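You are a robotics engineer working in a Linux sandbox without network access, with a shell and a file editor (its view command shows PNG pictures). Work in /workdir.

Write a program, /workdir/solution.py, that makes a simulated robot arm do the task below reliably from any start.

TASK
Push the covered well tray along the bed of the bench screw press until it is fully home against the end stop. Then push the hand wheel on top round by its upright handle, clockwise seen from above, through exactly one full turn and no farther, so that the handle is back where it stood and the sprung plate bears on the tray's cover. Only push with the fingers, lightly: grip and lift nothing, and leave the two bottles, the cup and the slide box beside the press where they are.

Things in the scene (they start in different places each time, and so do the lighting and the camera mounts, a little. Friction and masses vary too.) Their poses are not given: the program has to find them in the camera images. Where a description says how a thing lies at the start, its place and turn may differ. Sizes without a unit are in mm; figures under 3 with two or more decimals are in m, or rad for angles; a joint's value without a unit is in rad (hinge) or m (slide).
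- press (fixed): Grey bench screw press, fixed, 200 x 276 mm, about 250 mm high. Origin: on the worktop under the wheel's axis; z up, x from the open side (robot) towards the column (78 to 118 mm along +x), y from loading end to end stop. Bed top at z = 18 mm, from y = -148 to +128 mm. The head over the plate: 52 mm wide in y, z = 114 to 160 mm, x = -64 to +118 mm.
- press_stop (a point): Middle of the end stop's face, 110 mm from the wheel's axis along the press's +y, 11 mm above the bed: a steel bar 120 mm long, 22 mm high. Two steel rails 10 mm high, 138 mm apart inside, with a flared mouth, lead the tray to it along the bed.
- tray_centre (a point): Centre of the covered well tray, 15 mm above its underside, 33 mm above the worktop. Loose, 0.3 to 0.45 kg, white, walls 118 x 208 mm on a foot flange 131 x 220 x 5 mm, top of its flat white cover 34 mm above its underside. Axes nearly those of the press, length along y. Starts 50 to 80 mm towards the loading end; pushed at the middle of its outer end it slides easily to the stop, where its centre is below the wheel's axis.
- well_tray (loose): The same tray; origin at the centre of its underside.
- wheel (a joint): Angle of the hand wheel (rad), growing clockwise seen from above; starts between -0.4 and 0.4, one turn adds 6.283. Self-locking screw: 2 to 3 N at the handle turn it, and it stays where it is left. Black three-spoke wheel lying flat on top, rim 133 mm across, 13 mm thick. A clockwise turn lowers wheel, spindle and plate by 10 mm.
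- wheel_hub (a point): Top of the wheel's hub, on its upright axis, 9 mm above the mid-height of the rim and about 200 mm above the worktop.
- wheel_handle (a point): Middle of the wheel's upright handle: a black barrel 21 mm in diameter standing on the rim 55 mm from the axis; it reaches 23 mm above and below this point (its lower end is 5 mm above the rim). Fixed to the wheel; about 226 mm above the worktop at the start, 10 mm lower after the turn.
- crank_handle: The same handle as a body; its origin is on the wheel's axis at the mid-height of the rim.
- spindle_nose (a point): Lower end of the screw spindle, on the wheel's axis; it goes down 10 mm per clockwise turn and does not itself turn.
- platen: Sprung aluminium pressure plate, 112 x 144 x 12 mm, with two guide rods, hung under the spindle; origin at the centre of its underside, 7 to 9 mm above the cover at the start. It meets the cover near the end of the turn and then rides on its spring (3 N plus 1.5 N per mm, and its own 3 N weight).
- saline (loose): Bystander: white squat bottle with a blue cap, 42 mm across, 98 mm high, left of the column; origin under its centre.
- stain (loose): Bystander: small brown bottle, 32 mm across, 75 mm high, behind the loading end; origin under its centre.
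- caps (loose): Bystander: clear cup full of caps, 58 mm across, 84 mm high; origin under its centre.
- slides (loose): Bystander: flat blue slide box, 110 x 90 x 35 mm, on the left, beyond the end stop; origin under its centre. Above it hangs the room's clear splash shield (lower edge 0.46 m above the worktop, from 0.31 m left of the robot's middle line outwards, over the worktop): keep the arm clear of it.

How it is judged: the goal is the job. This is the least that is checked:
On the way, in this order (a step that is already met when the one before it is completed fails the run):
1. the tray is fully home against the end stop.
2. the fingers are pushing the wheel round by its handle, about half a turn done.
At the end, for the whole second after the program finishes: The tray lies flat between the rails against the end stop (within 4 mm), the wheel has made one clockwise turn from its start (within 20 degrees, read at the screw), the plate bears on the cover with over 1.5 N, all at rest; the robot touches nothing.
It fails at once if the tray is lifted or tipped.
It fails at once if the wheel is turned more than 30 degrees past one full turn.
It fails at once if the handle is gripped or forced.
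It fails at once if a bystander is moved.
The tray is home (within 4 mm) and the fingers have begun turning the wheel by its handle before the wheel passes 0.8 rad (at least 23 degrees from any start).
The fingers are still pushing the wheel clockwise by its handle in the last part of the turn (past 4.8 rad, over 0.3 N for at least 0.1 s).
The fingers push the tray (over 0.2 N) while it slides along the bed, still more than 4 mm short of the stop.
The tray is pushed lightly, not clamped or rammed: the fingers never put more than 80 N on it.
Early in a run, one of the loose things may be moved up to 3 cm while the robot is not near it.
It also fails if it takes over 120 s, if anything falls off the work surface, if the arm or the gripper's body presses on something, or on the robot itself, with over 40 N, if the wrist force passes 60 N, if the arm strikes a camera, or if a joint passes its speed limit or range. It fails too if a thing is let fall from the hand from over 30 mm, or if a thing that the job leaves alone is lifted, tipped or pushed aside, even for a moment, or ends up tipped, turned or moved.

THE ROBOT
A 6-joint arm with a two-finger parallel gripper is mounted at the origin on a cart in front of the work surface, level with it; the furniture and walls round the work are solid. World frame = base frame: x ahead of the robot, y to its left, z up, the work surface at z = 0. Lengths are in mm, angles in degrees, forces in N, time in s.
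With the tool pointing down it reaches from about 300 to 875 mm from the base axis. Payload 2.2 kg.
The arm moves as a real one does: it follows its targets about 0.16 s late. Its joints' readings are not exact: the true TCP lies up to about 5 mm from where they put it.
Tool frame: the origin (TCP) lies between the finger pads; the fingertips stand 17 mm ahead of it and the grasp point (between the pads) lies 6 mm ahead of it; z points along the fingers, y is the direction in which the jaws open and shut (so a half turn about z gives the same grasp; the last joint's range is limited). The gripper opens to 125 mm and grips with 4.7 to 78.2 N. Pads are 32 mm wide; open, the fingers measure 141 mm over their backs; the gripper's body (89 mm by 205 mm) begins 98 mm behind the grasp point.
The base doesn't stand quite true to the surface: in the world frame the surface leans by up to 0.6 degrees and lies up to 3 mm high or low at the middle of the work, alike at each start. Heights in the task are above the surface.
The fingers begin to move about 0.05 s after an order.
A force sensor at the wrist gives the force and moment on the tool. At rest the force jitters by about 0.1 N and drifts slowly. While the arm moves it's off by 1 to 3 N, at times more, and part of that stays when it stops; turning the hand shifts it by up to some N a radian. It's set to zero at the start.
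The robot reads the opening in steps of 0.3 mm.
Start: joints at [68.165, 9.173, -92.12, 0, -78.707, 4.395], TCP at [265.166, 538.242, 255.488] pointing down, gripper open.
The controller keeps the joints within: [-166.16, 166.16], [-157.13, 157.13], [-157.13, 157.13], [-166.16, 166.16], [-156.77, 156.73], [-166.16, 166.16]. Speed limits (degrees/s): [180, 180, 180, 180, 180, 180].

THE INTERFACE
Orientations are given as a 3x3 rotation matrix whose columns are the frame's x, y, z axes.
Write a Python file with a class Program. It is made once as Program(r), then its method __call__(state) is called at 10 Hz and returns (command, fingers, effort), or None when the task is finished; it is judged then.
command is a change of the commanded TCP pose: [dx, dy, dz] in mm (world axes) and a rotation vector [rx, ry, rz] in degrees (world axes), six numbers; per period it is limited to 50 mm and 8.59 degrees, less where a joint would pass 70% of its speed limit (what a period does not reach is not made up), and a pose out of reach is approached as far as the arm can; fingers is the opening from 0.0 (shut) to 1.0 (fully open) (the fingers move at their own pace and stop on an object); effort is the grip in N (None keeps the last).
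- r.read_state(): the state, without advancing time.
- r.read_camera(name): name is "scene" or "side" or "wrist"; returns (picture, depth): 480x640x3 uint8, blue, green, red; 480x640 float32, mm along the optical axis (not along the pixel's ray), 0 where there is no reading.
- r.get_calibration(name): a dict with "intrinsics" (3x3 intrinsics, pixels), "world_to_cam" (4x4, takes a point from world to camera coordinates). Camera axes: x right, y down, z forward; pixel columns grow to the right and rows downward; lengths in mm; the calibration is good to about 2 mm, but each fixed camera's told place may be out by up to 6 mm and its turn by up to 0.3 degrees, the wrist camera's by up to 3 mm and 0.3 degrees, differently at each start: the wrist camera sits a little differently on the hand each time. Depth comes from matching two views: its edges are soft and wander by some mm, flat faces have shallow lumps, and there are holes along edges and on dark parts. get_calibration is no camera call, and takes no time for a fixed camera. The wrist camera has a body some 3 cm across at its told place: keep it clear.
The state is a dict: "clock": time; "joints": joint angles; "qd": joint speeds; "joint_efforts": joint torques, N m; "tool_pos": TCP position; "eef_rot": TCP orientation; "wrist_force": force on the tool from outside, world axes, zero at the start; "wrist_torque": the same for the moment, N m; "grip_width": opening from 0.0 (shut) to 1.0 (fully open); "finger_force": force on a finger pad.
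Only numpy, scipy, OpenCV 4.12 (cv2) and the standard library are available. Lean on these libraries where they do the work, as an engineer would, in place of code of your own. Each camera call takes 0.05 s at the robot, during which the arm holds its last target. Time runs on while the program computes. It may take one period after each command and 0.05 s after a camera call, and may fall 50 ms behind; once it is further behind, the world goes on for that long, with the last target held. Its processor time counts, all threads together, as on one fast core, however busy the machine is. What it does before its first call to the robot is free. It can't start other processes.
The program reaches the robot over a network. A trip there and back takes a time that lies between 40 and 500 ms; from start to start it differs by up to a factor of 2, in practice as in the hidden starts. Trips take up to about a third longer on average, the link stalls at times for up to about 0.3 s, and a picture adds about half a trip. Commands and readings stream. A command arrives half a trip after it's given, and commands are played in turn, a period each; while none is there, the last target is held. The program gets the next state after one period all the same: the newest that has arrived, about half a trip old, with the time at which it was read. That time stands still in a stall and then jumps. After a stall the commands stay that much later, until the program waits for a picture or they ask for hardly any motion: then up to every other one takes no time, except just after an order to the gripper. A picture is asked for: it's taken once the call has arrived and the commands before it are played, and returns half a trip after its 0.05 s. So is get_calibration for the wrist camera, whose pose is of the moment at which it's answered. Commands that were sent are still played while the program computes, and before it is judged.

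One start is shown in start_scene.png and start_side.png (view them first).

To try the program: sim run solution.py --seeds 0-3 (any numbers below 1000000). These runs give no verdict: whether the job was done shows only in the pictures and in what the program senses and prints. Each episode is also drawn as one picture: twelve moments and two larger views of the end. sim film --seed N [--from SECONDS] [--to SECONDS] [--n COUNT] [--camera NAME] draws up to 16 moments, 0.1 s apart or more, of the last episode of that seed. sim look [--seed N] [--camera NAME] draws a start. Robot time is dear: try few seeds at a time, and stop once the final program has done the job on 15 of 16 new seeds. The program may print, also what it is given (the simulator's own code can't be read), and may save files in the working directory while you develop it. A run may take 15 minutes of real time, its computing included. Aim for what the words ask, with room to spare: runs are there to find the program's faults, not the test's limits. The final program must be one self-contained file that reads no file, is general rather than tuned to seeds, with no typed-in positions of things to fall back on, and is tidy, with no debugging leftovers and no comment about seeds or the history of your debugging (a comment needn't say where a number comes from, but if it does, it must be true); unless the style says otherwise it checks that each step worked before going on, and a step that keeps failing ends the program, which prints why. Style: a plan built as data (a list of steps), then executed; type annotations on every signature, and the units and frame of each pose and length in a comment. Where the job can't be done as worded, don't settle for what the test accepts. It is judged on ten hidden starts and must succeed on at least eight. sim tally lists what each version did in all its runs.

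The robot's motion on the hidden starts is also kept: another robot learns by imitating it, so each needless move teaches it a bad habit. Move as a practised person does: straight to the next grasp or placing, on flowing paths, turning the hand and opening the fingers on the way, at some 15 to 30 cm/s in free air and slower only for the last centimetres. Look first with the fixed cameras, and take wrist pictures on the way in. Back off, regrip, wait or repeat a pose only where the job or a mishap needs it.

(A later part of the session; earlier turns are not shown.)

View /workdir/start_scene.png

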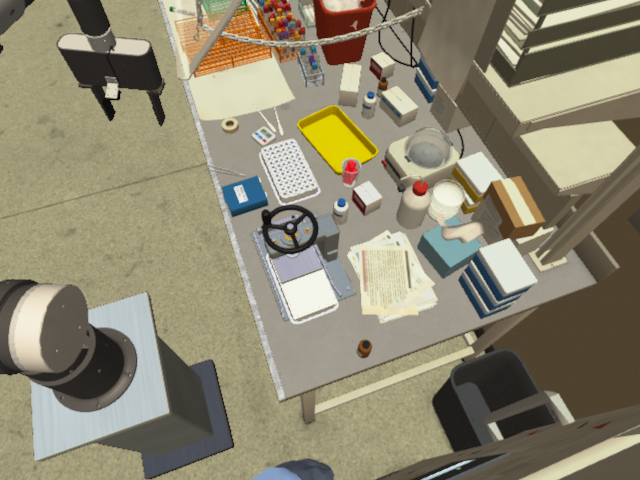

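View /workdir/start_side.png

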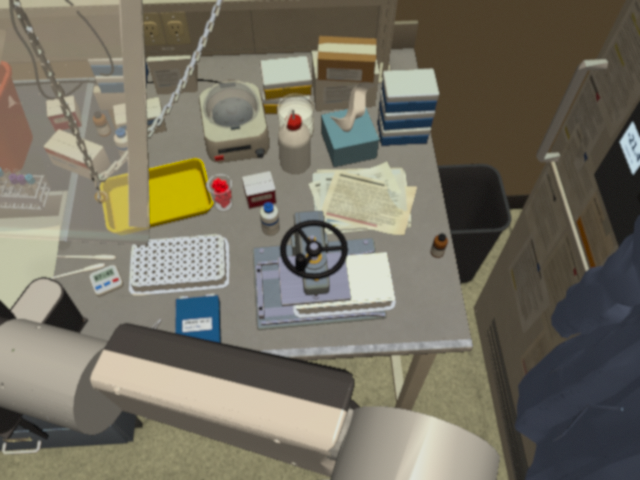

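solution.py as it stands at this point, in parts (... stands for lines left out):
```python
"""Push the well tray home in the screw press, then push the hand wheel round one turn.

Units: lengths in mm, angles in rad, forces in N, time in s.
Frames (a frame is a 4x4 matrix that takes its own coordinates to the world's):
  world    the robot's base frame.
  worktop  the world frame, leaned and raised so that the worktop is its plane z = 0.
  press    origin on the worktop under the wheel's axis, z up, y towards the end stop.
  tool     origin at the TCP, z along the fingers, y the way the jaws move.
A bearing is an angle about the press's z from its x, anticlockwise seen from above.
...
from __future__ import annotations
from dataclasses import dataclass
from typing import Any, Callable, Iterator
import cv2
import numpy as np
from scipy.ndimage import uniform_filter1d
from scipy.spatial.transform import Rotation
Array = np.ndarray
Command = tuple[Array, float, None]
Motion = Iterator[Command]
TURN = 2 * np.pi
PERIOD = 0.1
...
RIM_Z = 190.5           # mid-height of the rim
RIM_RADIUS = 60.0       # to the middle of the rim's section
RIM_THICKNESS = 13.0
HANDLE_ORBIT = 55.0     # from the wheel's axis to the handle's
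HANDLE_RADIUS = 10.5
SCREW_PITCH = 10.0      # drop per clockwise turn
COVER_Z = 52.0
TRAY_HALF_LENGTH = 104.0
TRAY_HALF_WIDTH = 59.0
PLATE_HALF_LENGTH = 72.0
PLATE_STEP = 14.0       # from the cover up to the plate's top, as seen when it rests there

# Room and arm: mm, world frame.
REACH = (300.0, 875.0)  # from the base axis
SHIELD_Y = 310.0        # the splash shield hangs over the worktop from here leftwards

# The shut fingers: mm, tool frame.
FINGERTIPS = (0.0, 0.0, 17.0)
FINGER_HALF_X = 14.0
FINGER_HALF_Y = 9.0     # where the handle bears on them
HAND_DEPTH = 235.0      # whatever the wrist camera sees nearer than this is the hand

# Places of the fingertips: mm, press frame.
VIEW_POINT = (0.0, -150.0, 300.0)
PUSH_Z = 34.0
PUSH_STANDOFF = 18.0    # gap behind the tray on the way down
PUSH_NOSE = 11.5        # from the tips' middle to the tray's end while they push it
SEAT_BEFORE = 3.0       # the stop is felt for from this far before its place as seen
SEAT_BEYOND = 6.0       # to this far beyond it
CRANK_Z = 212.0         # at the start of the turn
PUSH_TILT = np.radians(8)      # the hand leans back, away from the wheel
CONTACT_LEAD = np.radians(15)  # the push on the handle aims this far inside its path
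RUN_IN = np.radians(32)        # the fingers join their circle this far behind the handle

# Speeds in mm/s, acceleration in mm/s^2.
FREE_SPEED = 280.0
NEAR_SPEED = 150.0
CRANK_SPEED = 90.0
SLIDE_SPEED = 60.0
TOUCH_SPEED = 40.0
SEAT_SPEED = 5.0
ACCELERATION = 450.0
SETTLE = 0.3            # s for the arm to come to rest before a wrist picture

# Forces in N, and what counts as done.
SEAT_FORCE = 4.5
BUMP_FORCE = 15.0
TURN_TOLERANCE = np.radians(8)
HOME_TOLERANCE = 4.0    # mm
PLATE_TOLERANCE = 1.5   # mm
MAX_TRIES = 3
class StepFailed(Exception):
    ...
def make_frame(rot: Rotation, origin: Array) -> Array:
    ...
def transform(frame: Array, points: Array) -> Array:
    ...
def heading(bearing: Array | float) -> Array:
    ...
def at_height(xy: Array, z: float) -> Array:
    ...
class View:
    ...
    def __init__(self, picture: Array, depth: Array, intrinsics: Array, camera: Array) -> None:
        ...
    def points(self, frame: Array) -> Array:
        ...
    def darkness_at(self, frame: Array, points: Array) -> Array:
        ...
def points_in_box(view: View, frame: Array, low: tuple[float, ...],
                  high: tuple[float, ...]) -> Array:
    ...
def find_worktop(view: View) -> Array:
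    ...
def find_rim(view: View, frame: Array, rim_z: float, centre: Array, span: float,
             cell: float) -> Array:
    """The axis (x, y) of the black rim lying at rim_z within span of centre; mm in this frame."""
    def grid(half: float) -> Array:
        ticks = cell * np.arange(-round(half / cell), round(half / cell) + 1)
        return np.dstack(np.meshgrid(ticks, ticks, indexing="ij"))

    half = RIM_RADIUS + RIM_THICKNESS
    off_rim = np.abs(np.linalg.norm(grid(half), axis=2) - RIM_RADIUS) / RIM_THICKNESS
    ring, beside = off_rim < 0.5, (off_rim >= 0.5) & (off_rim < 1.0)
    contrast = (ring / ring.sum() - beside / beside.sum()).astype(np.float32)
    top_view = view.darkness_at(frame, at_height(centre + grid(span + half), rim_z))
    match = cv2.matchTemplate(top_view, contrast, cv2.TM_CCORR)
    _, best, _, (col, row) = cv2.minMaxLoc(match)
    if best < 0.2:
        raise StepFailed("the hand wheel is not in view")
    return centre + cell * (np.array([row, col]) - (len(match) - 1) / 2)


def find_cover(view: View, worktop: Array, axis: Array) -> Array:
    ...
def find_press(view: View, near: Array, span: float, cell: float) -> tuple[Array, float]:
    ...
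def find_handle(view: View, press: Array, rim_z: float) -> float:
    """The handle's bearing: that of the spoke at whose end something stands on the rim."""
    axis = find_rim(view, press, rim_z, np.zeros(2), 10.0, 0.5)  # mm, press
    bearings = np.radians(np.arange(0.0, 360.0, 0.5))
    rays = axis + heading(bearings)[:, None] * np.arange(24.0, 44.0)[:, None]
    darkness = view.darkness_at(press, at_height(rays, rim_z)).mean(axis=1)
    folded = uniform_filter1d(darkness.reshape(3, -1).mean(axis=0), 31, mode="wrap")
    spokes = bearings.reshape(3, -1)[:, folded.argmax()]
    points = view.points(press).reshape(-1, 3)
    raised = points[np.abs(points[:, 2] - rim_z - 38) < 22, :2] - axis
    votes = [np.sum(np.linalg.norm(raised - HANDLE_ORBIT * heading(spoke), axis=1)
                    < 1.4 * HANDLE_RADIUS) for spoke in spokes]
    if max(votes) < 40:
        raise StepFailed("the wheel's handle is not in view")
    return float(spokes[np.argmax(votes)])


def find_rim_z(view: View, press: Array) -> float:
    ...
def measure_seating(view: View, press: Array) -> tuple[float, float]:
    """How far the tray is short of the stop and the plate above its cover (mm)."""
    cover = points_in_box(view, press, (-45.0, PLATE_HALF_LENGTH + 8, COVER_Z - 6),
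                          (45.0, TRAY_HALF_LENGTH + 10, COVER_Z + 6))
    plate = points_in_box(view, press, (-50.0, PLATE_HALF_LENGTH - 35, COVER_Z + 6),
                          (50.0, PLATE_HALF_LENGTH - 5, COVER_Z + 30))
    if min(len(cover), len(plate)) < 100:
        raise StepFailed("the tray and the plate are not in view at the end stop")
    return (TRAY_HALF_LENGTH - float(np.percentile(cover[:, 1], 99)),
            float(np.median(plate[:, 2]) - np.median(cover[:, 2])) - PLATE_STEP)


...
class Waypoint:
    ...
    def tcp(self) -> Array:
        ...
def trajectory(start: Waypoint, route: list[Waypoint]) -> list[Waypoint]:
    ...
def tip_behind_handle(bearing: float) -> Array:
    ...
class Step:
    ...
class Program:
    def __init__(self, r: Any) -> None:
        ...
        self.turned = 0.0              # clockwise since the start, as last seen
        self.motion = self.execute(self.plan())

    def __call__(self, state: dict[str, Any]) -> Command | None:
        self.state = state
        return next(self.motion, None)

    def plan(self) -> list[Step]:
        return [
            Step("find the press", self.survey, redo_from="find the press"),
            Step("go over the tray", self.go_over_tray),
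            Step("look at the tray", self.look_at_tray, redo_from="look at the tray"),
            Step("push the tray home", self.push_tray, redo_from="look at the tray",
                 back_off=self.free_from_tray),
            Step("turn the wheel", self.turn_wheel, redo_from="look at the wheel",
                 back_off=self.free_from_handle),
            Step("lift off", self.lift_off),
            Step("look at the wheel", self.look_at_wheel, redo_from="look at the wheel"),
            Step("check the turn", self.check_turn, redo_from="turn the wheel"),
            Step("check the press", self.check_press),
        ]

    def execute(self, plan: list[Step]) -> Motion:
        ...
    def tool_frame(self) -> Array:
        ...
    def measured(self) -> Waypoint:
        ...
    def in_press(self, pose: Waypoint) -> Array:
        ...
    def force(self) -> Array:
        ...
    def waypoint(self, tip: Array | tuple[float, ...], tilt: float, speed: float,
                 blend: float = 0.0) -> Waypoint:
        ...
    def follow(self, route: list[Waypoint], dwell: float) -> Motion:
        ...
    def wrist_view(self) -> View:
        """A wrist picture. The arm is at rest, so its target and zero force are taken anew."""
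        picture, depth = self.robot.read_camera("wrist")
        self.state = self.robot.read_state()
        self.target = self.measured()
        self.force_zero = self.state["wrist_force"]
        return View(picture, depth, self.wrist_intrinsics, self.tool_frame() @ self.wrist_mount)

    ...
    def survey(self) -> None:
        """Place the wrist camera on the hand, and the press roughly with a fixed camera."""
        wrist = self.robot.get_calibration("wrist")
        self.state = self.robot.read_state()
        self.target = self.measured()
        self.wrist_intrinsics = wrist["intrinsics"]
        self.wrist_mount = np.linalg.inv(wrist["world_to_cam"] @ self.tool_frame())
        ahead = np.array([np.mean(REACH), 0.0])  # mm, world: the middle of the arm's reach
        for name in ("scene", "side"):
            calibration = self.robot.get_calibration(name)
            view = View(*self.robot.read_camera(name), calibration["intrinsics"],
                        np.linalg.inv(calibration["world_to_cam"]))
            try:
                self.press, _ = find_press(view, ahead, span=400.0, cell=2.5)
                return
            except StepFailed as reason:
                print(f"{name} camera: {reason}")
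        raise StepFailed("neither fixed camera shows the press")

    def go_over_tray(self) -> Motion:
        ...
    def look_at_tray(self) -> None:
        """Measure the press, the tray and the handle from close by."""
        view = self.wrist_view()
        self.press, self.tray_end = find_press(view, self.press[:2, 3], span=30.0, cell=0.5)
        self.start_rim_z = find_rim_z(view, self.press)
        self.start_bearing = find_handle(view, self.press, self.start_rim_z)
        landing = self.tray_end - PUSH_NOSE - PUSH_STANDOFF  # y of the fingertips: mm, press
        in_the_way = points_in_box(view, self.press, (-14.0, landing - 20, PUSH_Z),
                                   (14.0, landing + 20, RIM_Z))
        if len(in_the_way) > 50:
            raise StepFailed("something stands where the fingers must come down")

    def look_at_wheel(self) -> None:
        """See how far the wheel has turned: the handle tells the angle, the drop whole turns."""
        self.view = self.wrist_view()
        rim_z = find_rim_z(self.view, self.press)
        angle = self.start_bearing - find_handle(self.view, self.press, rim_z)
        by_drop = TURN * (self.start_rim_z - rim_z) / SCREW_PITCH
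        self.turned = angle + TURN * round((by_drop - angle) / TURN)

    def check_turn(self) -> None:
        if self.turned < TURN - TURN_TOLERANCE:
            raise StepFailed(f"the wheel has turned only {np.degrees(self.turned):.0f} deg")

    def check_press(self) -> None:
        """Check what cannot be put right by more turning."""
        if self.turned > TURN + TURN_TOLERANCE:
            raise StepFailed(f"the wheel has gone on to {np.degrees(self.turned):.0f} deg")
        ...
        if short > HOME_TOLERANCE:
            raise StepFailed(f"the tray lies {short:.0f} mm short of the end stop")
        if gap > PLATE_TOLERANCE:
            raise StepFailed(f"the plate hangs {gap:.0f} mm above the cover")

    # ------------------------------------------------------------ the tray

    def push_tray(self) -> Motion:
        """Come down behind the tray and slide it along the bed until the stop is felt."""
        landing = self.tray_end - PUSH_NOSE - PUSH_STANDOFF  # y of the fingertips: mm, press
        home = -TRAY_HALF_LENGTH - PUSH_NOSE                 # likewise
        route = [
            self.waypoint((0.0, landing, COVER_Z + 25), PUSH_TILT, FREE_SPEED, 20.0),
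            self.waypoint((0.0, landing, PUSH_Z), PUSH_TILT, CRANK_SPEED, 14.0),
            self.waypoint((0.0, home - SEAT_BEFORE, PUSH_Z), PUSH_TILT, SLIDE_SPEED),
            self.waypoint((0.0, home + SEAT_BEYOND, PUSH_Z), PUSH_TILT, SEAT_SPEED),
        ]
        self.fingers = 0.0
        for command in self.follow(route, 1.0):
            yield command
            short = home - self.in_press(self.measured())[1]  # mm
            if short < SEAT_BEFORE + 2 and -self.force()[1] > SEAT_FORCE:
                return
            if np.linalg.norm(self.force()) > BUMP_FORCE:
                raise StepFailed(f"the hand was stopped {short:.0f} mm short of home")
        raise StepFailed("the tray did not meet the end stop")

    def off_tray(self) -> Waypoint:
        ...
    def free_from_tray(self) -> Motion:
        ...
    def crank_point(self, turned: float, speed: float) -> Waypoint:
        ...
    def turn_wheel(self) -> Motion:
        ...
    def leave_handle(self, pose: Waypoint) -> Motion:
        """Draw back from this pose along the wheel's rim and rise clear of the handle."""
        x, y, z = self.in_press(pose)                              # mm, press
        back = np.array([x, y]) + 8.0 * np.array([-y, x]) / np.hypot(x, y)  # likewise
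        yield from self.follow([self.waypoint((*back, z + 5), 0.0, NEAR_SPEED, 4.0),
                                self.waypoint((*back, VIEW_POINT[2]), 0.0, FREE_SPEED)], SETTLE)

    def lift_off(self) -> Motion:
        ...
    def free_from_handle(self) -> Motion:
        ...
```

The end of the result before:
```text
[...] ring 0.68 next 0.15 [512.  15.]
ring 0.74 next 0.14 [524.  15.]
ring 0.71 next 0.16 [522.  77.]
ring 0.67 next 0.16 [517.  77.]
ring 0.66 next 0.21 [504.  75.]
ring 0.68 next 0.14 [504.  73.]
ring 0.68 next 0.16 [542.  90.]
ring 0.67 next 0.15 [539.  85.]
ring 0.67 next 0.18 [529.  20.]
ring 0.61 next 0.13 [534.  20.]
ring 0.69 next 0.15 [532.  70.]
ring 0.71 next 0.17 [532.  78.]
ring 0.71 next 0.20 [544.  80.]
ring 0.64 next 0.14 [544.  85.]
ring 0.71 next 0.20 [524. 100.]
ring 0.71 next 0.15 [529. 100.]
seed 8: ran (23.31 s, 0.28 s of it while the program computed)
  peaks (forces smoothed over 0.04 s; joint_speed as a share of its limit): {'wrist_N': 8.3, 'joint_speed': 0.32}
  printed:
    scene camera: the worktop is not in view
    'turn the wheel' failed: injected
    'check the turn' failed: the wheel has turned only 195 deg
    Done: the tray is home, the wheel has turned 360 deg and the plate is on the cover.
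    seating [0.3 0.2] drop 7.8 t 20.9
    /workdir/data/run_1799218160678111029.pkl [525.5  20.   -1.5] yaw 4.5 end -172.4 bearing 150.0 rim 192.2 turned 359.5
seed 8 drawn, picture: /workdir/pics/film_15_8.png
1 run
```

```bash
cd /workdir; python3 - <<'E'
s=open('solution.py').read()
s=s.replace('''        """A wrist picture. The arm is at rest, so its target and zero force are taken anew."""
        picture, depth = self.robot.read_camera("wrist")
        self.state = self.robot.read_state()
''','''        """A wrist picture with the arm at rest, where its target and zero force are taken anew."""
        picture, depth = self.robot.read_camera("wrist")
        self.state = self.robot.read_state()
        if np.abs(self.state["qd"]).max() > REST_SPEED:
            raise StepFailed("the arm was still moving")
''')
s=s.replace("SETTLE = 0.3            # s for the arm to come to rest before a wrist picture\n","SETTLE = 0.3            # s for the arm to come to rest before a wrist picture\nREST_SPEED = 1.5        # degrees/s: no joint of an arm at rest is faster\n")
s=s.replace("FINGER_HALF_X = 14.0\nFINGER_HALF_Y = 9.0     # where the handle bears on them","FINGER_HALF_X = 13.5    # half their section where the handle bears on them\nFINGER_HALF_Y = 8.5")
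s=s.replace('''        x, y, z = self.in_press(pose)                              # mm, press
        back = np.array([x, y]) + 8.0 * np.array([-y, x]) / np.hypot(x, y)  # likewise
''','''        x, y, z = self.in_press(pose)  # mm, press
        back = np.array([x, y]) + 8.0 * np.array([-y, x]) / np.hypot(x, y)  # mm, press
''')
s=s.replace('''        landing = self.tray_end - PUSH_NOSE - PUSH_STANDOFF  # y of the fingertips: mm, press
        in_the_way = points_in_box(view, self.press, (-14.0, landing - 20, PUSH_Z),
                                   (14.0, landing + 20, RIM_Z))
''','''        in_the_way = points_in_box(view, self.press, (-14.0, self.landing() - 20, PUSH_Z),
                                   (14.0, self.landing() + 20, RIM_Z))  # mm, press
''')
s=s.replace('''    def push_tray(self)''','''    def landing(self) -> float:
        """The y at which the fingertips come down behind the tray: mm, press frame."""
        return self.tray_end - PUSH_NOSE - PUSH_STANDOFF

    def push_tray(self)''')
s=s.replace('''        landing = self.tray_end - PUSH_NOSE - PUSH_STANDOFF  # y of the fingertips: mm, press
        home = -TRAY_HALF_LENGTH - PUSH_NOSE                 # likewise
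''','''        home = -TRAY_HALF_LENGTH - PUSH_NOSE  # y of the fingertips: mm, press
''').replace("(0.0, landing, COVER_Z","(0.0, self.landing(), COVER_Z").replace("(0.0, landing, PUSH_Z), PUSH_TILT, CRANK_SPEED","(0.0, self.landing(), PUSH_Z), PUSH_TILT, LANDING_SPEED")
s=s.replace("CRANK_SPEED = 90.0\n","LANDING_SPEED = 90.0\nCRANK_SPEED = 90.0\n")
s=s.replace('''    def check_turn(self) -> None:
''','''    def check_turn(self) -> None:
        """Check that no part of the turn is still to be made."""
''')
s=s.replace('''    def plan(self) -> list[Step]:
''','''    def plan(self) -> list[Step]:
        """The job as a list of steps."""
''')
s=s.replace('''        for name in ("scene", "side"):
''','''        for name in ("scene", "side"):
''')
s=s.replace('''    def grid(half: float) -> Array:
''','''    def grid(half: float) -> Array:
        """Offsets (n, n, 2; mm) a cell apart, out to half on each side."""
''')
s=s.replace('''    """How far the tray is short of the stop and the plate above its cover (mm)."""
''','''    """How far the tray is short of the stop and the plate above its cover (mm, press frame)."""
''')
s=s.replace('''"""The handle's bearing: that of the spoke at whose end something stands on the rim."""
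    axis = find_rim(view, press, rim_z, np.zeros(2), 10.0, 0.5)  # mm, press''','''"""The handle's bearing: that of the spoke at whose end something stands on the rim.

    rim_z, like all lengths here, is in mm in the press frame.
    """
    axis = find_rim(view, press, rim_z, np.zeros(2), span=10.0, cell=0.5)''')
s=s.replace("# Places of the fingertips: mm, press frame.","# Where the fingertips go: mm, press frame.")
s=s.replace("PUSH_Z = 34.0\n","PUSH_Z = 34.0           # between the tray's flange and its cover\n")
s=s.replace("Units: lengths in mm, angles in rad, forces in N, time in s.","Units, unless a comment says otherwise: lengths in mm, angles in rad, forces in N, time in s.")
open('solution.py','w').write(s)
E
cat solution.py; awk 'length>100' solution.py; python3 -m pyflakes solution.py 2>&1 | head
```

```text
"""Push the well tray home in the screw press, then push the hand wheel round one turn.

Units, unless a comment says otherwise: lengths in mm, angles in rad, forces in N, time in s.
Frames (a frame is a 4x4 matrix that takes its own coordinates to the world's):
  world    the robot's base frame.
  worktop  the world frame, leaned and raised so that the worktop is its plane z = 0.
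  press    origin on the worktop under the wheel's axis, z up, y towards the end stop.
  tool     origin at the TCP, z along the fingers, y the way the jaws move.
A bearing is an angle about the press's z from its x, anticlockwise seen from above.
"""
from __future__ import annotations

from dataclasses import dataclass
from typing import Any, Callable, Iterator

import cv2
import numpy as np
from scipy.ndimage import uniform_filter1d
from scipy.spatial.transform import Rotation

Array = np.ndarray
Command = tuple[Array, float, None]
Motion = Iterator[Command]

TURN = 2 * np.pi
PERIOD = 0.1

# Press and tray at the start: mm, press frame.
RIM_Z = 190.5           # mid-height of the rim
RIM_RADIUS = 60.0       # to the middle of the rim's section
RIM_THICKNESS = 13.0
HANDLE_ORBIT = 55.0     # from the wheel's axis to the handle's
HANDLE_RADIUS = 10.5
SCREW_PITCH = 10.0      # drop per clockwise turn
COVER_Z = 52.0
TRAY_HALF_LENGTH = 104.0
TRAY_HALF_WIDTH = 59.0
PLATE_HALF_LENGTH = 72.0
PLATE_STEP = 14.0       # from the cover up to the plate's top, as seen when it rests there

# Room and arm: mm, world frame.
REACH = (300.0, 875.0)  # from the base axis
SHIELD_Y = 310.0        # the splash shield hangs over the worktop from here leftwards

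# The shut fingers: mm, tool frame.
FINGERTIPS = (0.0, 0.0, 17.0)
FINGER_HALF_X = 13.5    # half their section where the handle bears on them
FINGER_HALF_Y = 8.5
HAND_DEPTH = 235.0      # whatever the wrist camera sees nearer than this is the hand

# Where the fingertips go: mm, press frame.
VIEW_POINT = (0.0, -150.0, 300.0)
PUSH_Z = 34.0           # between the tray's flange and its cover
PUSH_STANDOFF = 18.0    # gap behind the tray on the way down
PUSH_NOSE = 11.5        # from the tips' middle to the tray's end while they push it
SEAT_BEFORE = 3.0       # the stop is felt for from this far before its place as seen
SEAT_BEYOND = 6.0       # to this far beyond it
CRANK_Z = 212.0         # at the start of the turn
PUSH_TILT = np.radians(8)      # the hand leans back, away from the wheel
CONTACT_LEAD = np.radians(15)  # the push on the handle aims this far inside its path
RUN_IN = np.radians(32)        # the fingers join their circle this far behind the handle

# Speeds in mm/s, acceleration in mm/s^2.
FREE_SPEED = 280.0
NEAR_SPEED = 150.0
LANDING_SPEED = 90.0
CRANK_SPEED = 90.0
SLIDE_SPEED = 60.0
TOUCH_SPEED = 40.0
SEAT_SPEED = 5.0
ACCELERATION = 450.0
SETTLE = 0.3            # s for the arm to come to rest before a wrist picture
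REST_SPEED = 1.5        # degrees/s: no joint of an arm at rest is faster

# Forces in N, and what counts as done.
SEAT_FORCE = 4.5
BUMP_FORCE = 15.0
TURN_TOLERANCE = np.radians(8)
HOME_TOLERANCE = 4.0    # mm
PLATE_TOLERANCE = 1.5   # mm
MAX_TRIES = 3


class StepFailed(Exception):
    """A step did not do its part of the job; the message says why."""


# ---------------------------------------------------------------- geometry

def make_frame(rot: Rotation, origin: Array) -> Array:
    """The frame with this orientation and origin (mm) in its parent."""
    frame = np.eye(4)
    frame[:3, :3] = rot.as_matrix()
    frame[:3, 3] = origin
    return frame


def transform(frame: Array, points: Array) -> Array:
    """Points (..., 3; mm) taken from a frame to its parent."""
    return np.asarray(points) @ frame[:3, :3].T + frame[:3, 3]


def heading(bearing: Array | float) -> Array:
    """Unit vectors (..., 2) at these bearings."""
    return np.stack([np.cos(bearing), np.sin(bearing)], axis=-1)


def at_height(xy: Array, z: float) -> Array:
    """Points (..., 2) given the height z (mm, same frame)."""
    return np.concatenate([xy, np.full_like(xy[..., :1], z)], axis=-1)


# ---------------------------------------------------------------- perception

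class View:
    """One colour and depth picture, with the frame of the camera that took it."""

    def __init__(self, picture: Array, depth: Array, intrinsics: Array, camera: Array) -> None:
        self.intrinsics = intrinsics
        self.camera = camera
        hand = (depth > 0) & (depth < HAND_DEPTH)
        brightness = picture.max(axis=2).astype(np.float32)
        brightness /= np.median(brightness[~hand])
        self.darkness = np.clip((0.7 - brightness) / 0.3, 0.0, 1.0)
        self.darkness[hand] = 0.0
        rows, cols = np.indices(depth.shape)
        rays = np.dstack([cols, rows, np.ones_like(cols)]) @ np.linalg.inv(intrinsics).T
        self.cloud = rays * np.where(depth > HAND_DEPTH, depth, np.nan)[..., None]  # mm, camera

    def points(self, frame: Array) -> Array:
        """What each pixel sees (rows, cols, 3; mm in this frame), NaN for no reading."""
        return transform(np.linalg.inv(frame) @ self.camera, self.cloud)

    def darkness_at(self, frame: Array, points: Array) -> Array:
        """How dark (0 to 1) the picture is where it shows points (m, n, 3; mm in this frame)."""
        pixels = transform(np.linalg.inv(self.camera) @ frame, points) @ self.intrinsics.T
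        pixels = (pixels[..., :2] / pixels[..., 2:]).astype(np.float32)
        return cv2.remap(self.darkness, pixels, None, cv2.INTER_LINEAR)


def points_in_box(view: View, frame: Array, low: tuple[float, ...],
                  high: tuple[float, ...]) -> Array:
    """The points (n, 3) seen between two corners of a box; all mm in this frame."""
    points = view.points(frame).reshape(-1, 3)
    return points[np.all((points > low) & (points < high), axis=1)]


def find_worktop(view: View) -> Array:
    """The worktop frame, from a plane fitted to the bare worktop within the arm's reach."""
    points = transform(view.camera, view.cloud[::3, ::3].reshape(-1, 3))  # mm, world
    radius = np.hypot(points[:, 0], points[:, 1])
    points = points[(np.abs(points[:, 2]) < 15) & (radius > REACH[0]) & (radius < REACH[1])]
    if len(points) < 300:
        raise StepFailed("the worktop is not in view")
    basis = at_height(points[:, :2], 1.0)
    plane = np.array([0.0, 0.0, np.median(points[:, 2])])  # z = plane . (x, y, 1)
    for band in (8.0, 5.0, 3.0, 2.0):  # mm
        near = np.abs(basis @ plane - points[:, 2]) < band
        plane = np.linalg.lstsq(basis[near], points[near, 2], rcond=None)[0]
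    return make_frame(Rotation.from_rotvec([plane[1], -plane[0], 0.0]), [0.0, 0.0, plane[2]])


def find_rim(view: View, frame: Array, rim_z: float, centre: Array, span: float,
             cell: float) -> Array:
    """The axis (x, y) of the black rim lying at rim_z within span of centre; mm in this frame."""
    def grid(half: float) -> Array:
        """Offsets (n, n, 2; mm) a cell apart, out to half on each side."""
        ticks = cell * np.arange(-round(half / cell), round(half / cell) + 1)
        return np.dstack(np.meshgrid(ticks, ticks, indexing="ij"))

    half = RIM_RADIUS + RIM_THICKNESS
    off_rim = np.abs(np.linalg.norm(grid(half), axis=2) - RIM_RADIUS) / RIM_THICKNESS
    ring, beside = off_rim < 0.5, (off_rim >= 0.5) & (off_rim < 1.0)
    contrast = (ring / ring.sum() - beside / beside.sum()).astype(np.float32)
    top_view = view.darkness_at(frame, at_height(centre + grid(span + half), rim_z))
    match = cv2.matchTemplate(top_view, contrast, cv2.TM_CCORR)
    _, best, _, (col, row) = cv2.minMaxLoc(match)
    if best < 0.2:
        raise StepFailed("the hand wheel is not in view")
    return centre + cell * (np.array([row, col]) - (len(match) - 1) / 2)


def find_cover(view: View, worktop: Array, axis: Array) -> Array:
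    """Points (n, 2) of the tray's cover beside the wheel's axis; mm, worktop frame."""
    points = view.points(worktop)
    near = np.linalg.norm(points[..., :2] - axis, axis=2) < 2.2 * TRAY_HALF_LENGTH
    level = near & (np.abs(points[..., 2] - COVER_Z) < 10)
    count, labels, stats, _ = cv2.connectedComponentsWithStats(
        cv2.medianBlur(level.astype(np.uint8), 11))
    if count < 2:
        raise StepFailed("the tray is not in view")
    cover = points[level & (labels == 1 + stats[1:, cv2.CC_STAT_AREA].argmax()), :2]
    sides = cv2.minAreaRect(cover.astype(np.float32))[1]
    if min(abs(side - 2 * TRAY_HALF_WIDTH) for side in sides) > 25:
        raise StepFailed("nothing beside the wheel has the size of the tray")
    return cover


def find_press(view: View, near: Array, span: float, cell: float) -> tuple[Array, float]:
    """The press frame, and the y of the tray's outer end in it (mm).

    The wheel's axis is sought within span of near (x, y; mm, world), in steps of cell.
    """
    worktop = find_worktop(view)
    axis = find_rim(view, worktop, RIM_Z, near, span, cell)
    cover = find_cover(view, worktop, axis) - axis
    inwards = -cover.mean(axis=0) / np.linalg.norm(cover.mean(axis=0))
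    yaw = Rotation.from_euler("z", np.arctan2(-inwards[0], inwards[1]))
    return worktop @ make_frame(yaw, [*axis, 0.0]), float(np.percentile(cover @ inwards, 0.5))


def find_handle(view: View, press: Array, rim_z: float) -> float:
    """The handle's bearing: that of the spoke at whose end something stands on the rim.

    rim_z, like all lengths here, is in mm in the press frame.
    """
    axis = find_rim(view, press, rim_z, np.zeros(2), span=10.0, cell=0.5)
    bearings = np.radians(np.arange(0.0, 360.0, 0.5))
    rays = axis + heading(bearings)[:, None] * np.arange(24.0, 44.0)[:, None]
    darkness = view.darkness_at(press, at_height(rays, rim_z)).mean(axis=1)
    folded = uniform_filter1d(darkness.reshape(3, -1).mean(axis=0), 31, mode="wrap")
    spokes = bearings.reshape(3, -1)[:, folded.argmax()]
    points = view.points(press).reshape(-1, 3)
    raised = points[np.abs(points[:, 2] - rim_z - 38) < 22, :2] - axis
    votes = [np.sum(np.linalg.norm(raised - HANDLE_ORBIT * heading(spoke), axis=1)
                    < 1.4 * HANDLE_RADIUS) for spoke in spokes]
    if max(votes) < 40:
        raise StepFailed("the wheel's handle is not in view")
    return float(spokes[np.argmax(votes)])


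def find_rim_z(view: View, press: Array) -> float:
    """The mid-height of the rim (mm, press frame), from the depth along its top."""
    points = view.points(press).reshape(-1, 3)
    points = points[np.abs(points[:, 2] - RIM_Z) < 2 * SCREW_PITCH]
    top = points[np.abs(np.hypot(points[:, 0], points[:, 1]) - RIM_RADIUS) < 3, 2]
    if len(top) < 100:
        raise StepFailed("the wheel's rim gives no depth")
    return float(np.median(top)) - RIM_THICKNESS / 2


def measure_seating(view: View, press: Array) -> tuple[float, float]:
    """How far the tray is short of the stop and the plate above its cover (mm, press frame)."""
    cover = points_in_box(view, press, (-45.0, PLATE_HALF_LENGTH + 8, COVER_Z - 6),
                          (45.0, TRAY_HALF_LENGTH + 10, COVER_Z + 6))
    plate = points_in_box(view, press, (-50.0, PLATE_HALF_LENGTH - 35, COVER_Z + 6),
                          (50.0, PLATE_HALF_LENGTH - 5, COVER_Z + 30))
    if min(len(cover), len(plate)) < 100:
        raise StepFailed("the tray and the plate are not in view at the end stop")
    return (TRAY_HALF_LENGTH - float(np.percentile(cover[:, 1], 99)),
            float(np.median(plate[:, 2]) - np.median(cover[:, 2])) - PLATE_STEP)


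# ---------------------------------------------------------------- paths

@dataclass(frozen=True)
class Waypoint:
    tip: Array          # middle of the fingertips: mm, world
    rot: Rotation       # tool orientation, world
    speed: float = 0.0  # mm/s on the way here
    blend: float = 0.0  # mm before and after this point over which its corner is rounded

    def tcp(self) -> Array:
        """The TCP of this pose: mm, world."""
        return self.tip - self.rot.apply(FINGERTIPS)


def trajectory(start: Waypoint, route: list[Waypoint]) -> list[Waypoint]:
    """One pose per period along the route, from rest to rest, with its corners rounded."""
    # A knot is the tip's place (mm, world) and the turn since the start (rotation vector).
    knots = np.array([[*w.tip, *(w.rot * start.rot.inv()).as_rotvec()] for w in [start, *route]])
    legs = np.diff(knots, axis=0)
    lengths = np.maximum(np.linalg.norm(legs[:, :3], axis=1), 1e-6)
    pieces, limits, here = [], [], knots[0]
    for i, waypoint in enumerate(route):
        j = min(i + 1, len(route) - 1)
        corner = knots[i + 1]
        blend = min(waypoint.blend, lengths[i] / 2, lengths[j] / 2) if j > i else 0.0
        entry = corner - legs[i] * blend / lengths[i]
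        leave = corner + legs[j] * blend / lengths[j]
        pieces.append(np.linspace(here, entry, 2 * int(lengths[i]) + 2))
        u = np.linspace(0.0, 1.0, 4 * int(blend) + 2)[:, None]
        pieces.append((1 - u) ** 2 * entry + 2 * u * (1 - u) * corner + u ** 2 * leave)
        limits += [waypoint.speed] * len(pieces[-2])
        limits += list(np.where(u[:, 0] < 0.5, waypoint.speed, route[j].speed))
        here = leave
    path = np.vstack(pieces)
    steps = np.linalg.norm(np.diff(path[:, :3], axis=0, prepend=path[:1, :3]), axis=1)
    keep = steps > 1e-9
    keep[0] = True
    path, along, squared = path[keep], np.cumsum(steps)[keep], np.square(limits)[keep]

    # The fastest speeds within the limits that the acceleration can reach and leave.
    squared[[0, -1]] = 0.0
    ramp = 2 * ACCELERATION * along
    squared = np.minimum(np.minimum.accumulate(squared - ramp) + ramp,
                         np.minimum.accumulate((squared + ramp)[::-1])[::-1] - ramp)
    speed = np.sqrt(np.maximum(squared, 1.0))
    times = np.cumsum(np.r_[0.0, 2 * np.diff(along) / (speed[1:] + speed[:-1])])
    ticks = np.arange(PERIOD, times[-1] + PERIOD, PERIOD)
    samples = np.column_stack([np.interp(ticks, times, column) for column in path.T])
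    return [Waypoint(row[:3], Rotation.from_rotvec(row[3:]) * start.rot) for row in samples]


def tip_behind_handle(bearing: float) -> Array:
    """Where the shut fingers stand (x, y; mm, press frame) to push the handle at this bearing.

    The hand keeps its heading, so the handle slides once round the fingers during a turn.
    Its place on them is that of an ellipse pushing just inside the handle's path, which
    keeps the push, friction included, close to the way the handle can go.
    """
    half = np.array([FINGER_HALF_Y, FINGER_HALF_X])  # along the press's x and y
    ray = (half + HANDLE_RADIUS) ** 2 * heading(bearing - np.pi / 2 - CONTACT_LEAD)
    ray /= np.linalg.norm(ray)
    distances = np.linspace(0.0, np.linalg.norm(half) + HANDLE_RADIUS, 200)
    gaps = np.linalg.norm(np.maximum(np.abs(ray) * distances[:, None] - half, 0.0), axis=1)
    return HANDLE_ORBIT * heading(bearing) - np.interp(HANDLE_RADIUS, gaps, distances) * ray


# ---------------------------------------------------------------- the job

@dataclass(frozen=True)
class Step:
    name: str
    run: Callable[[], Motion | None]              # raises StepFailed if it did not work
    redo_from: str | None = None                  # the step to go on from then; None gives up
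    back_off: Callable[[], Motion] | None = None  # frees the hand after a failure


class Program:
    def __init__(self, r: Any) -> None:
        self.robot = r
        self.state: dict[str, Any] = {}
        self.target = Waypoint(np.zeros(3), Rotation.identity())  # as last commanded
        self.fingers = 1.0
        self.force_zero = np.zeros(3)  # N, world
        self.wrist_intrinsics = np.eye(3)
        self.wrist_mount = np.eye(4)   # the wrist camera's frame in the tool frame
        self.view: View | None = None  # the last wrist picture
        self.press = np.eye(4)         # the press frame
        self.tray_end = 0.0            # y of the tray's outer end: mm, press
        self.start_bearing = 0.0       # of the handle
        self.start_rim_z = RIM_Z       # mm, press
        self.turned = 0.0              # clockwise since the start, as last seen
        self.motion = self.execute(self.plan())

    def __call__(self, state: dict[str, Any]) -> Command | None:
        self.state = state
        return next(self.motion, None)

    def plan(self) -> list[Step]:
        """The job as a list of steps."""
        return [
            Step("find the press", self.survey, redo_from="find the press"),
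            Step("go over the tray", self.go_over_tray),
            Step("look at the tray", self.look_at_tray, redo_from="look at the tray"),
            Step("push the tray home", self.push_tray, redo_from="look at the tray",
                 back_off=self.free_from_tray),
            Step("turn the wheel", self.turn_wheel, redo_from="look at the wheel",
                 back_off=self.free_from_handle),
            Step("lift off", self.lift_off),
            Step("look at the wheel", self.look_at_wheel, redo_from="look at the wheel"),
            Step("check the turn", self.check_turn, redo_from="turn the wheel"),
            Step("check the press", self.check_press),
        ]

    def execute(self, plan: list[Step]) -> Motion:
        """Run the steps in turn, going back after a failure, until one has failed too often."""
        names = [step.name for step in plan]
        failures = dict.fromkeys(names, 0)
        index = 0
        while index < len(plan):
            step = plan[index]
            try:
                yield from step.run() or ()
                index += 1
            except StepFailed as reason:
                failures[step.name] += 1
                print(f"'{step.name}' failed: {reason}")
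                if step.back_off:
                    yield from step.back_off()
                if step.redo_from is None or failures[step.name] == MAX_TRIES:
                    print(f"Giving up at '{step.name}': {reason}")
                    return
                index = names.index(step.redo_from)
        print(f"Done: the tray is home, the wheel has turned {np.degrees(self.turned):.0f} deg "
              "and the plate is on the cover.")

    # ------------------------------------------------------------ robot

    def tool_frame(self) -> Array:
        """The tool frame as last read."""
        return make_frame(Rotation.from_matrix(self.state["eef_rot"]), self.state["tool_pos"])

    def measured(self) -> Waypoint:
        """The hand's pose as last read."""
        return Waypoint(transform(self.tool_frame(), FINGERTIPS),
                        Rotation.from_matrix(self.state["eef_rot"]))

    def in_press(self, pose: Waypoint) -> Array:
        """The fingertips of a pose: mm, press frame."""
        return transform(np.linalg.inv(self.press), pose.tip)

    def force(self) -> Array:
        """The force on the hand: N, press axes."""
        return self.press[:3, :3].T @ (self.state["wrist_force"] - self.force_zero)

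    def waypoint(self, tip: Array | tuple[float, ...], tilt: float, speed: float,
                 blend: float = 0.0) -> Waypoint:
        """Fingertips at tip (mm, press), pointing down and by tilt towards the end stop."""
        hand = Rotation.from_euler("xyz", [np.pi, -tilt, np.pi / 2])
        return Waypoint(transform(self.press, tip),
                        Rotation.from_matrix(self.press[:3, :3]) * hand, speed, blend)

    def follow(self, route: list[Waypoint], dwell: float) -> Motion:
        """Command the hand along a route, then give it dwell seconds to catch up."""
        poses = trajectory(self.target, route)
        for pose in poses + poses[-1:] * round(dwell / PERIOD):
            shift = pose.tcp() - self.target.tcp()
            turn = (pose.rot * self.target.rot.inv()).as_rotvec(degrees=True)
            self.target = pose
            yield np.r_[shift, turn], self.fingers, None

    def wrist_view(self) -> View:
        """A wrist picture with the arm at rest, where its target and zero force are taken anew."""
        picture, depth = self.robot.read_camera("wrist")
        self.state = self.robot.read_state()
        if np.abs(self.state["qd"]).max() > REST_SPEED:
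            raise StepFailed("the arm was still moving")
        self.target = self.measured()
        self.force_zero = self.state["wrist_force"]
        return View(picture, depth, self.wrist_intrinsics, self.tool_frame() @ self.wrist_mount)

    # ------------------------------------------------------------ looking

    def survey(self) -> None:
        """Place the wrist camera on the hand, and the press roughly with a fixed camera."""
        wrist = self.robot.get_calibration("wrist")
        self.state = self.robot.read_state()
        self.target = self.measured()
        self.wrist_intrinsics = wrist["intrinsics"]
        self.wrist_mount = np.linalg.inv(wrist["world_to_cam"] @ self.tool_frame())
        ahead = np.array([np.mean(REACH), 0.0])  # mm, world: the middle of the arm's reach
        for name in ("scene", "side"):
            calibration = self.robot.get_calibration(name)
            view = View(*self.robot.read_camera(name), calibration["intrinsics"],
                        np.linalg.inv(calibration["world_to_cam"]))
            try:
                self.press, _ = find_press(view, ahead, span=400.0, cell=2.5)
                return
            except StepFailed as reason:
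                print(f"{name} camera: {reason}")
        raise StepFailed("neither fixed camera shows the press")

    def go_over_tray(self) -> Motion:
        """Swing in over the tray's outer end, keeping off the worktop until past the shield."""
        view = self.waypoint(VIEW_POINT, PUSH_TILT, FREE_SPEED)
        past_shield = np.array([self.target.tip[0] + 25, SHIELD_Y - 90, view.tip[2]])  # mm, world
        halfway = Rotation.concatenate([self.target.rot, view.rot]).mean()
        yield from self.follow([Waypoint(past_shield, halfway, FREE_SPEED, 160.0), view], SETTLE)

    def look_at_tray(self) -> None:
        """Measure the press, the tray and the handle from close by."""
        view = self.wrist_view()
        self.press, self.tray_end = find_press(view, self.press[:2, 3], span=30.0, cell=0.5)
        self.start_rim_z = find_rim_z(view, self.press)
        self.start_bearing = find_handle(view, self.press, self.start_rim_z)
        in_the_way = points_in_box(view, self.press, (-14.0, self.landing() - 20, PUSH_Z),
                                   (14.0, self.landing() + 20, RIM_Z))  # mm, press
        if len(in_the_way) > 50:
            raise StepFailed("something stands where the fingers must come down")

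    def look_at_wheel(self) -> None:
        """See how far the wheel has turned: the handle tells the angle, the drop whole turns."""
        self.view = self.wrist_view()
        rim_z = find_rim_z(self.view, self.press)
        angle = self.start_bearing - find_handle(self.view, self.press, rim_z)
        by_drop = TURN * (self.start_rim_z - rim_z) / SCREW_PITCH
        self.turned = angle + TURN * round((by_drop - angle) / TURN)

    def check_turn(self) -> None:
        """Check that no part of the turn is still to be made."""
        if self.turned < TURN - TURN_TOLERANCE:
            raise StepFailed(f"the wheel has turned only {np.degrees(self.turned):.0f} deg")

    def check_press(self) -> None:
        """Check what cannot be put right by more turning."""
        if self.turned > TURN + TURN_TOLERANCE:
            raise StepFailed(f"the wheel has gone on to {np.degrees(self.turned):.0f} deg")
        short, gap = measure_seating(self.view, self.press)
        if short > HOME_TOLERANCE:
            raise StepFailed(f"the tray lies {short:.0f} mm short of the end stop")
        if gap > PLATE_TOLERANCE:
            raise StepFailed(f"the plate hangs {gap:.0f} mm above the cover")

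    # ------------------------------------------------------------ the tray

    def landing(self) -> float:
        """The y at which the fingertips come down behind the tray: mm, press frame."""
        return self.tray_end - PUSH_NOSE - PUSH_STANDOFF

    def push_tray(self) -> Motion:
        """Come down behind the tray and slide it along the bed until the stop is felt."""
        home = -TRAY_HALF_LENGTH - PUSH_NOSE  # y of the fingertips: mm, press
        route = [
            self.waypoint((0.0, self.landing(), COVER_Z + 25), PUSH_TILT, FREE_SPEED, 20.0),
            self.waypoint((0.0, self.landing(), PUSH_Z), PUSH_TILT, LANDING_SPEED, 14.0),
            self.waypoint((0.0, home - SEAT_BEFORE, PUSH_Z), PUSH_TILT, SLIDE_SPEED),
            self.waypoint((0.0, home + SEAT_BEYOND, PUSH_Z), PUSH_TILT, SEAT_SPEED),
        ]
        self.fingers = 0.0
        for command in self.follow(route, 1.0):
            yield command
            short = home - self.in_press(self.measured())[1]  # mm
            if short < SEAT_BEFORE + 2 and -self.force()[1] > SEAT_FORCE:
                return
            if np.linalg.norm(self.force()) > BUMP_FORCE:
                raise StepFailed(f"the hand was stopped {short:.0f} mm short of home")
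        raise StepFailed("the tray did not meet the end stop")

    def off_tray(self) -> Waypoint:
        """A little back and up from where the fingers are on the tray."""
        tip = self.in_press(self.measured()) + [0.0, -10.0, 6.0]  # mm, press
        return self.waypoint(tip, PUSH_TILT, NEAR_SPEED, 6.0)

    def free_from_tray(self) -> Motion:
        """Back off the tray and rise to look again."""
        view = self.waypoint(VIEW_POINT, PUSH_TILT, FREE_SPEED)
        yield from self.follow([self.off_tray(), view], SETTLE)

    # ------------------------------------------------------------ the wheel

    def crank_point(self, turned: float, speed: float) -> Waypoint:
        """The fingers behind the handle when the wheel has turned this far."""
        tip = at_height(tip_behind_handle(self.start_bearing - turned),
                        CRANK_Z - SCREW_PITCH * turned / TURN)  # mm, press
        return self.waypoint(tip, 0.0, speed, 5.0)

    def turn_wheel(self) -> Motion:
        """Come round behind the handle and push it on to the end of the turn."""
        angles = np.arange(TURN, self.turned - RUN_IN, -np.radians(4))[::-1]
        gentle = np.minimum(np.abs(angles - self.turned), TURN - angles) < np.radians(6)
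        entry = self.crank_point(angles[0], NEAR_SPEED)
        circle = [self.crank_point(angle, TOUCH_SPEED if slow else CRANK_SPEED)
                  for angle, slow in zip(angles[1:], gentle[1:])]
        here, there = self.in_press(self.measured()), self.in_press(entry)  # mm, press
        if here[2] < RIM_Z:  # still at the tray: rise outside the rim
            approach = [self.off_tray(), self.waypoint(
                (0.6 * there[0], here[1] - 10, CRANK_Z + 12), 0.0, FREE_SPEED, 45.0)]
        else:
            approach = [self.waypoint((*there[:2], here[2]), 0.0, NEAR_SPEED, 15.0)]
        for command in self.follow([*approach, entry, *circle], 0.2):
            yield command
            force = np.linalg.norm(self.force())
            if force > BUMP_FORCE and self.in_press(self.measured())[2] > COVER_Z:
                raise StepFailed(f"the hand met {force:.0f} N")

    def leave_handle(self, pose: Waypoint) -> Motion:
        """Draw back from this pose along the wheel's rim and rise clear of the handle."""
        x, y, z = self.in_press(pose)  # mm, press
        back = np.array([x, y]) + 8.0 * np.array([-y, x]) / np.hypot(x, y)  # mm, press
        yield from self.follow([self.waypoint((*back, z + 5), 0.0, NEAR_SPEED, 4.0),
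                                self.waypoint((*back, VIEW_POINT[2]), 0.0, FREE_SPEED)], SETTLE)

    def lift_off(self) -> Motion:
        """Leave the handle at the end of the turn."""
        return self.leave_handle(self.target)

    def free_from_handle(self) -> Motion:
        """Leave the handle from where the hand was stopped."""
        return self.leave_handle(self.measured())
```

```bash
cd /workdir; sed -i 's/None  # the last wrist picture/None  # taken after the turn/' solution.py; sim run solution.py --seeds 100-107
```

```text
seed 100: ran (19.33 s, 0.14 s of it while the program computed)
  peaks (forces smoothed over 0.04 s; joint_speed as a share of its limit): {'wrist_N': 8.22, 'joint_speed': 0.3}
  printed:
    Done: the tray is home, the wheel has turned 363 deg and the plate is on the cover.
seed 101: ran (19.32 s, 0.13 s of it while the program computed)
  peaks (forces smoothed over 0.04 s; joint_speed as a share of its limit): {'wrist_N': 7.84, 'joint_speed': 0.33}
  printed:
    Done: the tray is home, the wheel has turned 361 deg and the plate is on the cover.
seed 102: ran (18.32 s, 0.13 s of it while the program computed)
  peaks (forces smoothed over 0.04 s; joint_speed as a share of its limit): {'wrist_N': 8.88, 'joint_speed': 0.32}
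  printed:
    Done: the tray is home, the wheel has turned 360 deg and the plate is on the cover.
seed 103: ran (20.01 s, 0.12 s of it while the program computed)
  peaks (forces smoothed over 0.04 s; joint_speed as a share of its limit): {'wrist_N': 9.29, 'joint_speed': 0.32}
  printed:
    Done: the tray is home, the wheel has turned 358 deg and the plate is on the cover.
seed 104: ran (19.62 s, 0.15 s of it while the program computed)
  peaks (forces smoothed over 0.04 s; joint_speed as a share of its limit): {'wrist_N': 9.28, 'joint_speed': 0.33}
  printed:
    Done: the tray is home, the wheel has turned 359 deg and the plate is on the cover.
seed 105: ran (18.82 s, 0.14 s of it while the program computed)
  peaks (forces smoothed over 0.04 s; joint_speed as a share of its limit): {'wrist_N': 8.71, 'joint_speed': 0.33}
  printed:
    Done: the tray is home, the wheel has turned 364 deg and the plate is on the cover.
seed 106: ran (19.93 s, 0.15 s of it while the program computed)
  peaks (forces smoothed over 0.04 s; joint_speed as a share of its limit): {'wrist_N': 8.99, 'joint_speed': 0.31}
  printed:
    Done: the tray is home, the wheel has turned 360 deg and the plate is on the cover.
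seed 107: ran (18.92 s, 0.14 s of it while the program computed)
  peaks (forces smoothed over 0.04 s; joint_speed as a share of its limit): {'wrist_N': 9.01, 'joint_speed': 0.33}
  printed:
    Done: the tray is home, the wheel has turned 360 deg and the plate is on the cover.
seed 100 drawn, picture: /workdir/pics/film_23_100.png
seed 101 drawn, picture: /workdir/pics/film_23_101.png
seed 102 drawn, picture: /workdir/pics/film_23_102.png
seed 103 drawn, picture: /workdir/pics/film_23_103.png
seed 104 drawn, picture: /workdir/pics/film_23_104.png
seed 105 drawn, picture: /workdir/pics/film_23_105.png
seed 106 drawn, picture: /workdir/pics/film_23_106.png
seed 107 drawn, picture: /workdir/pics/film_23_107.png
8 run
```

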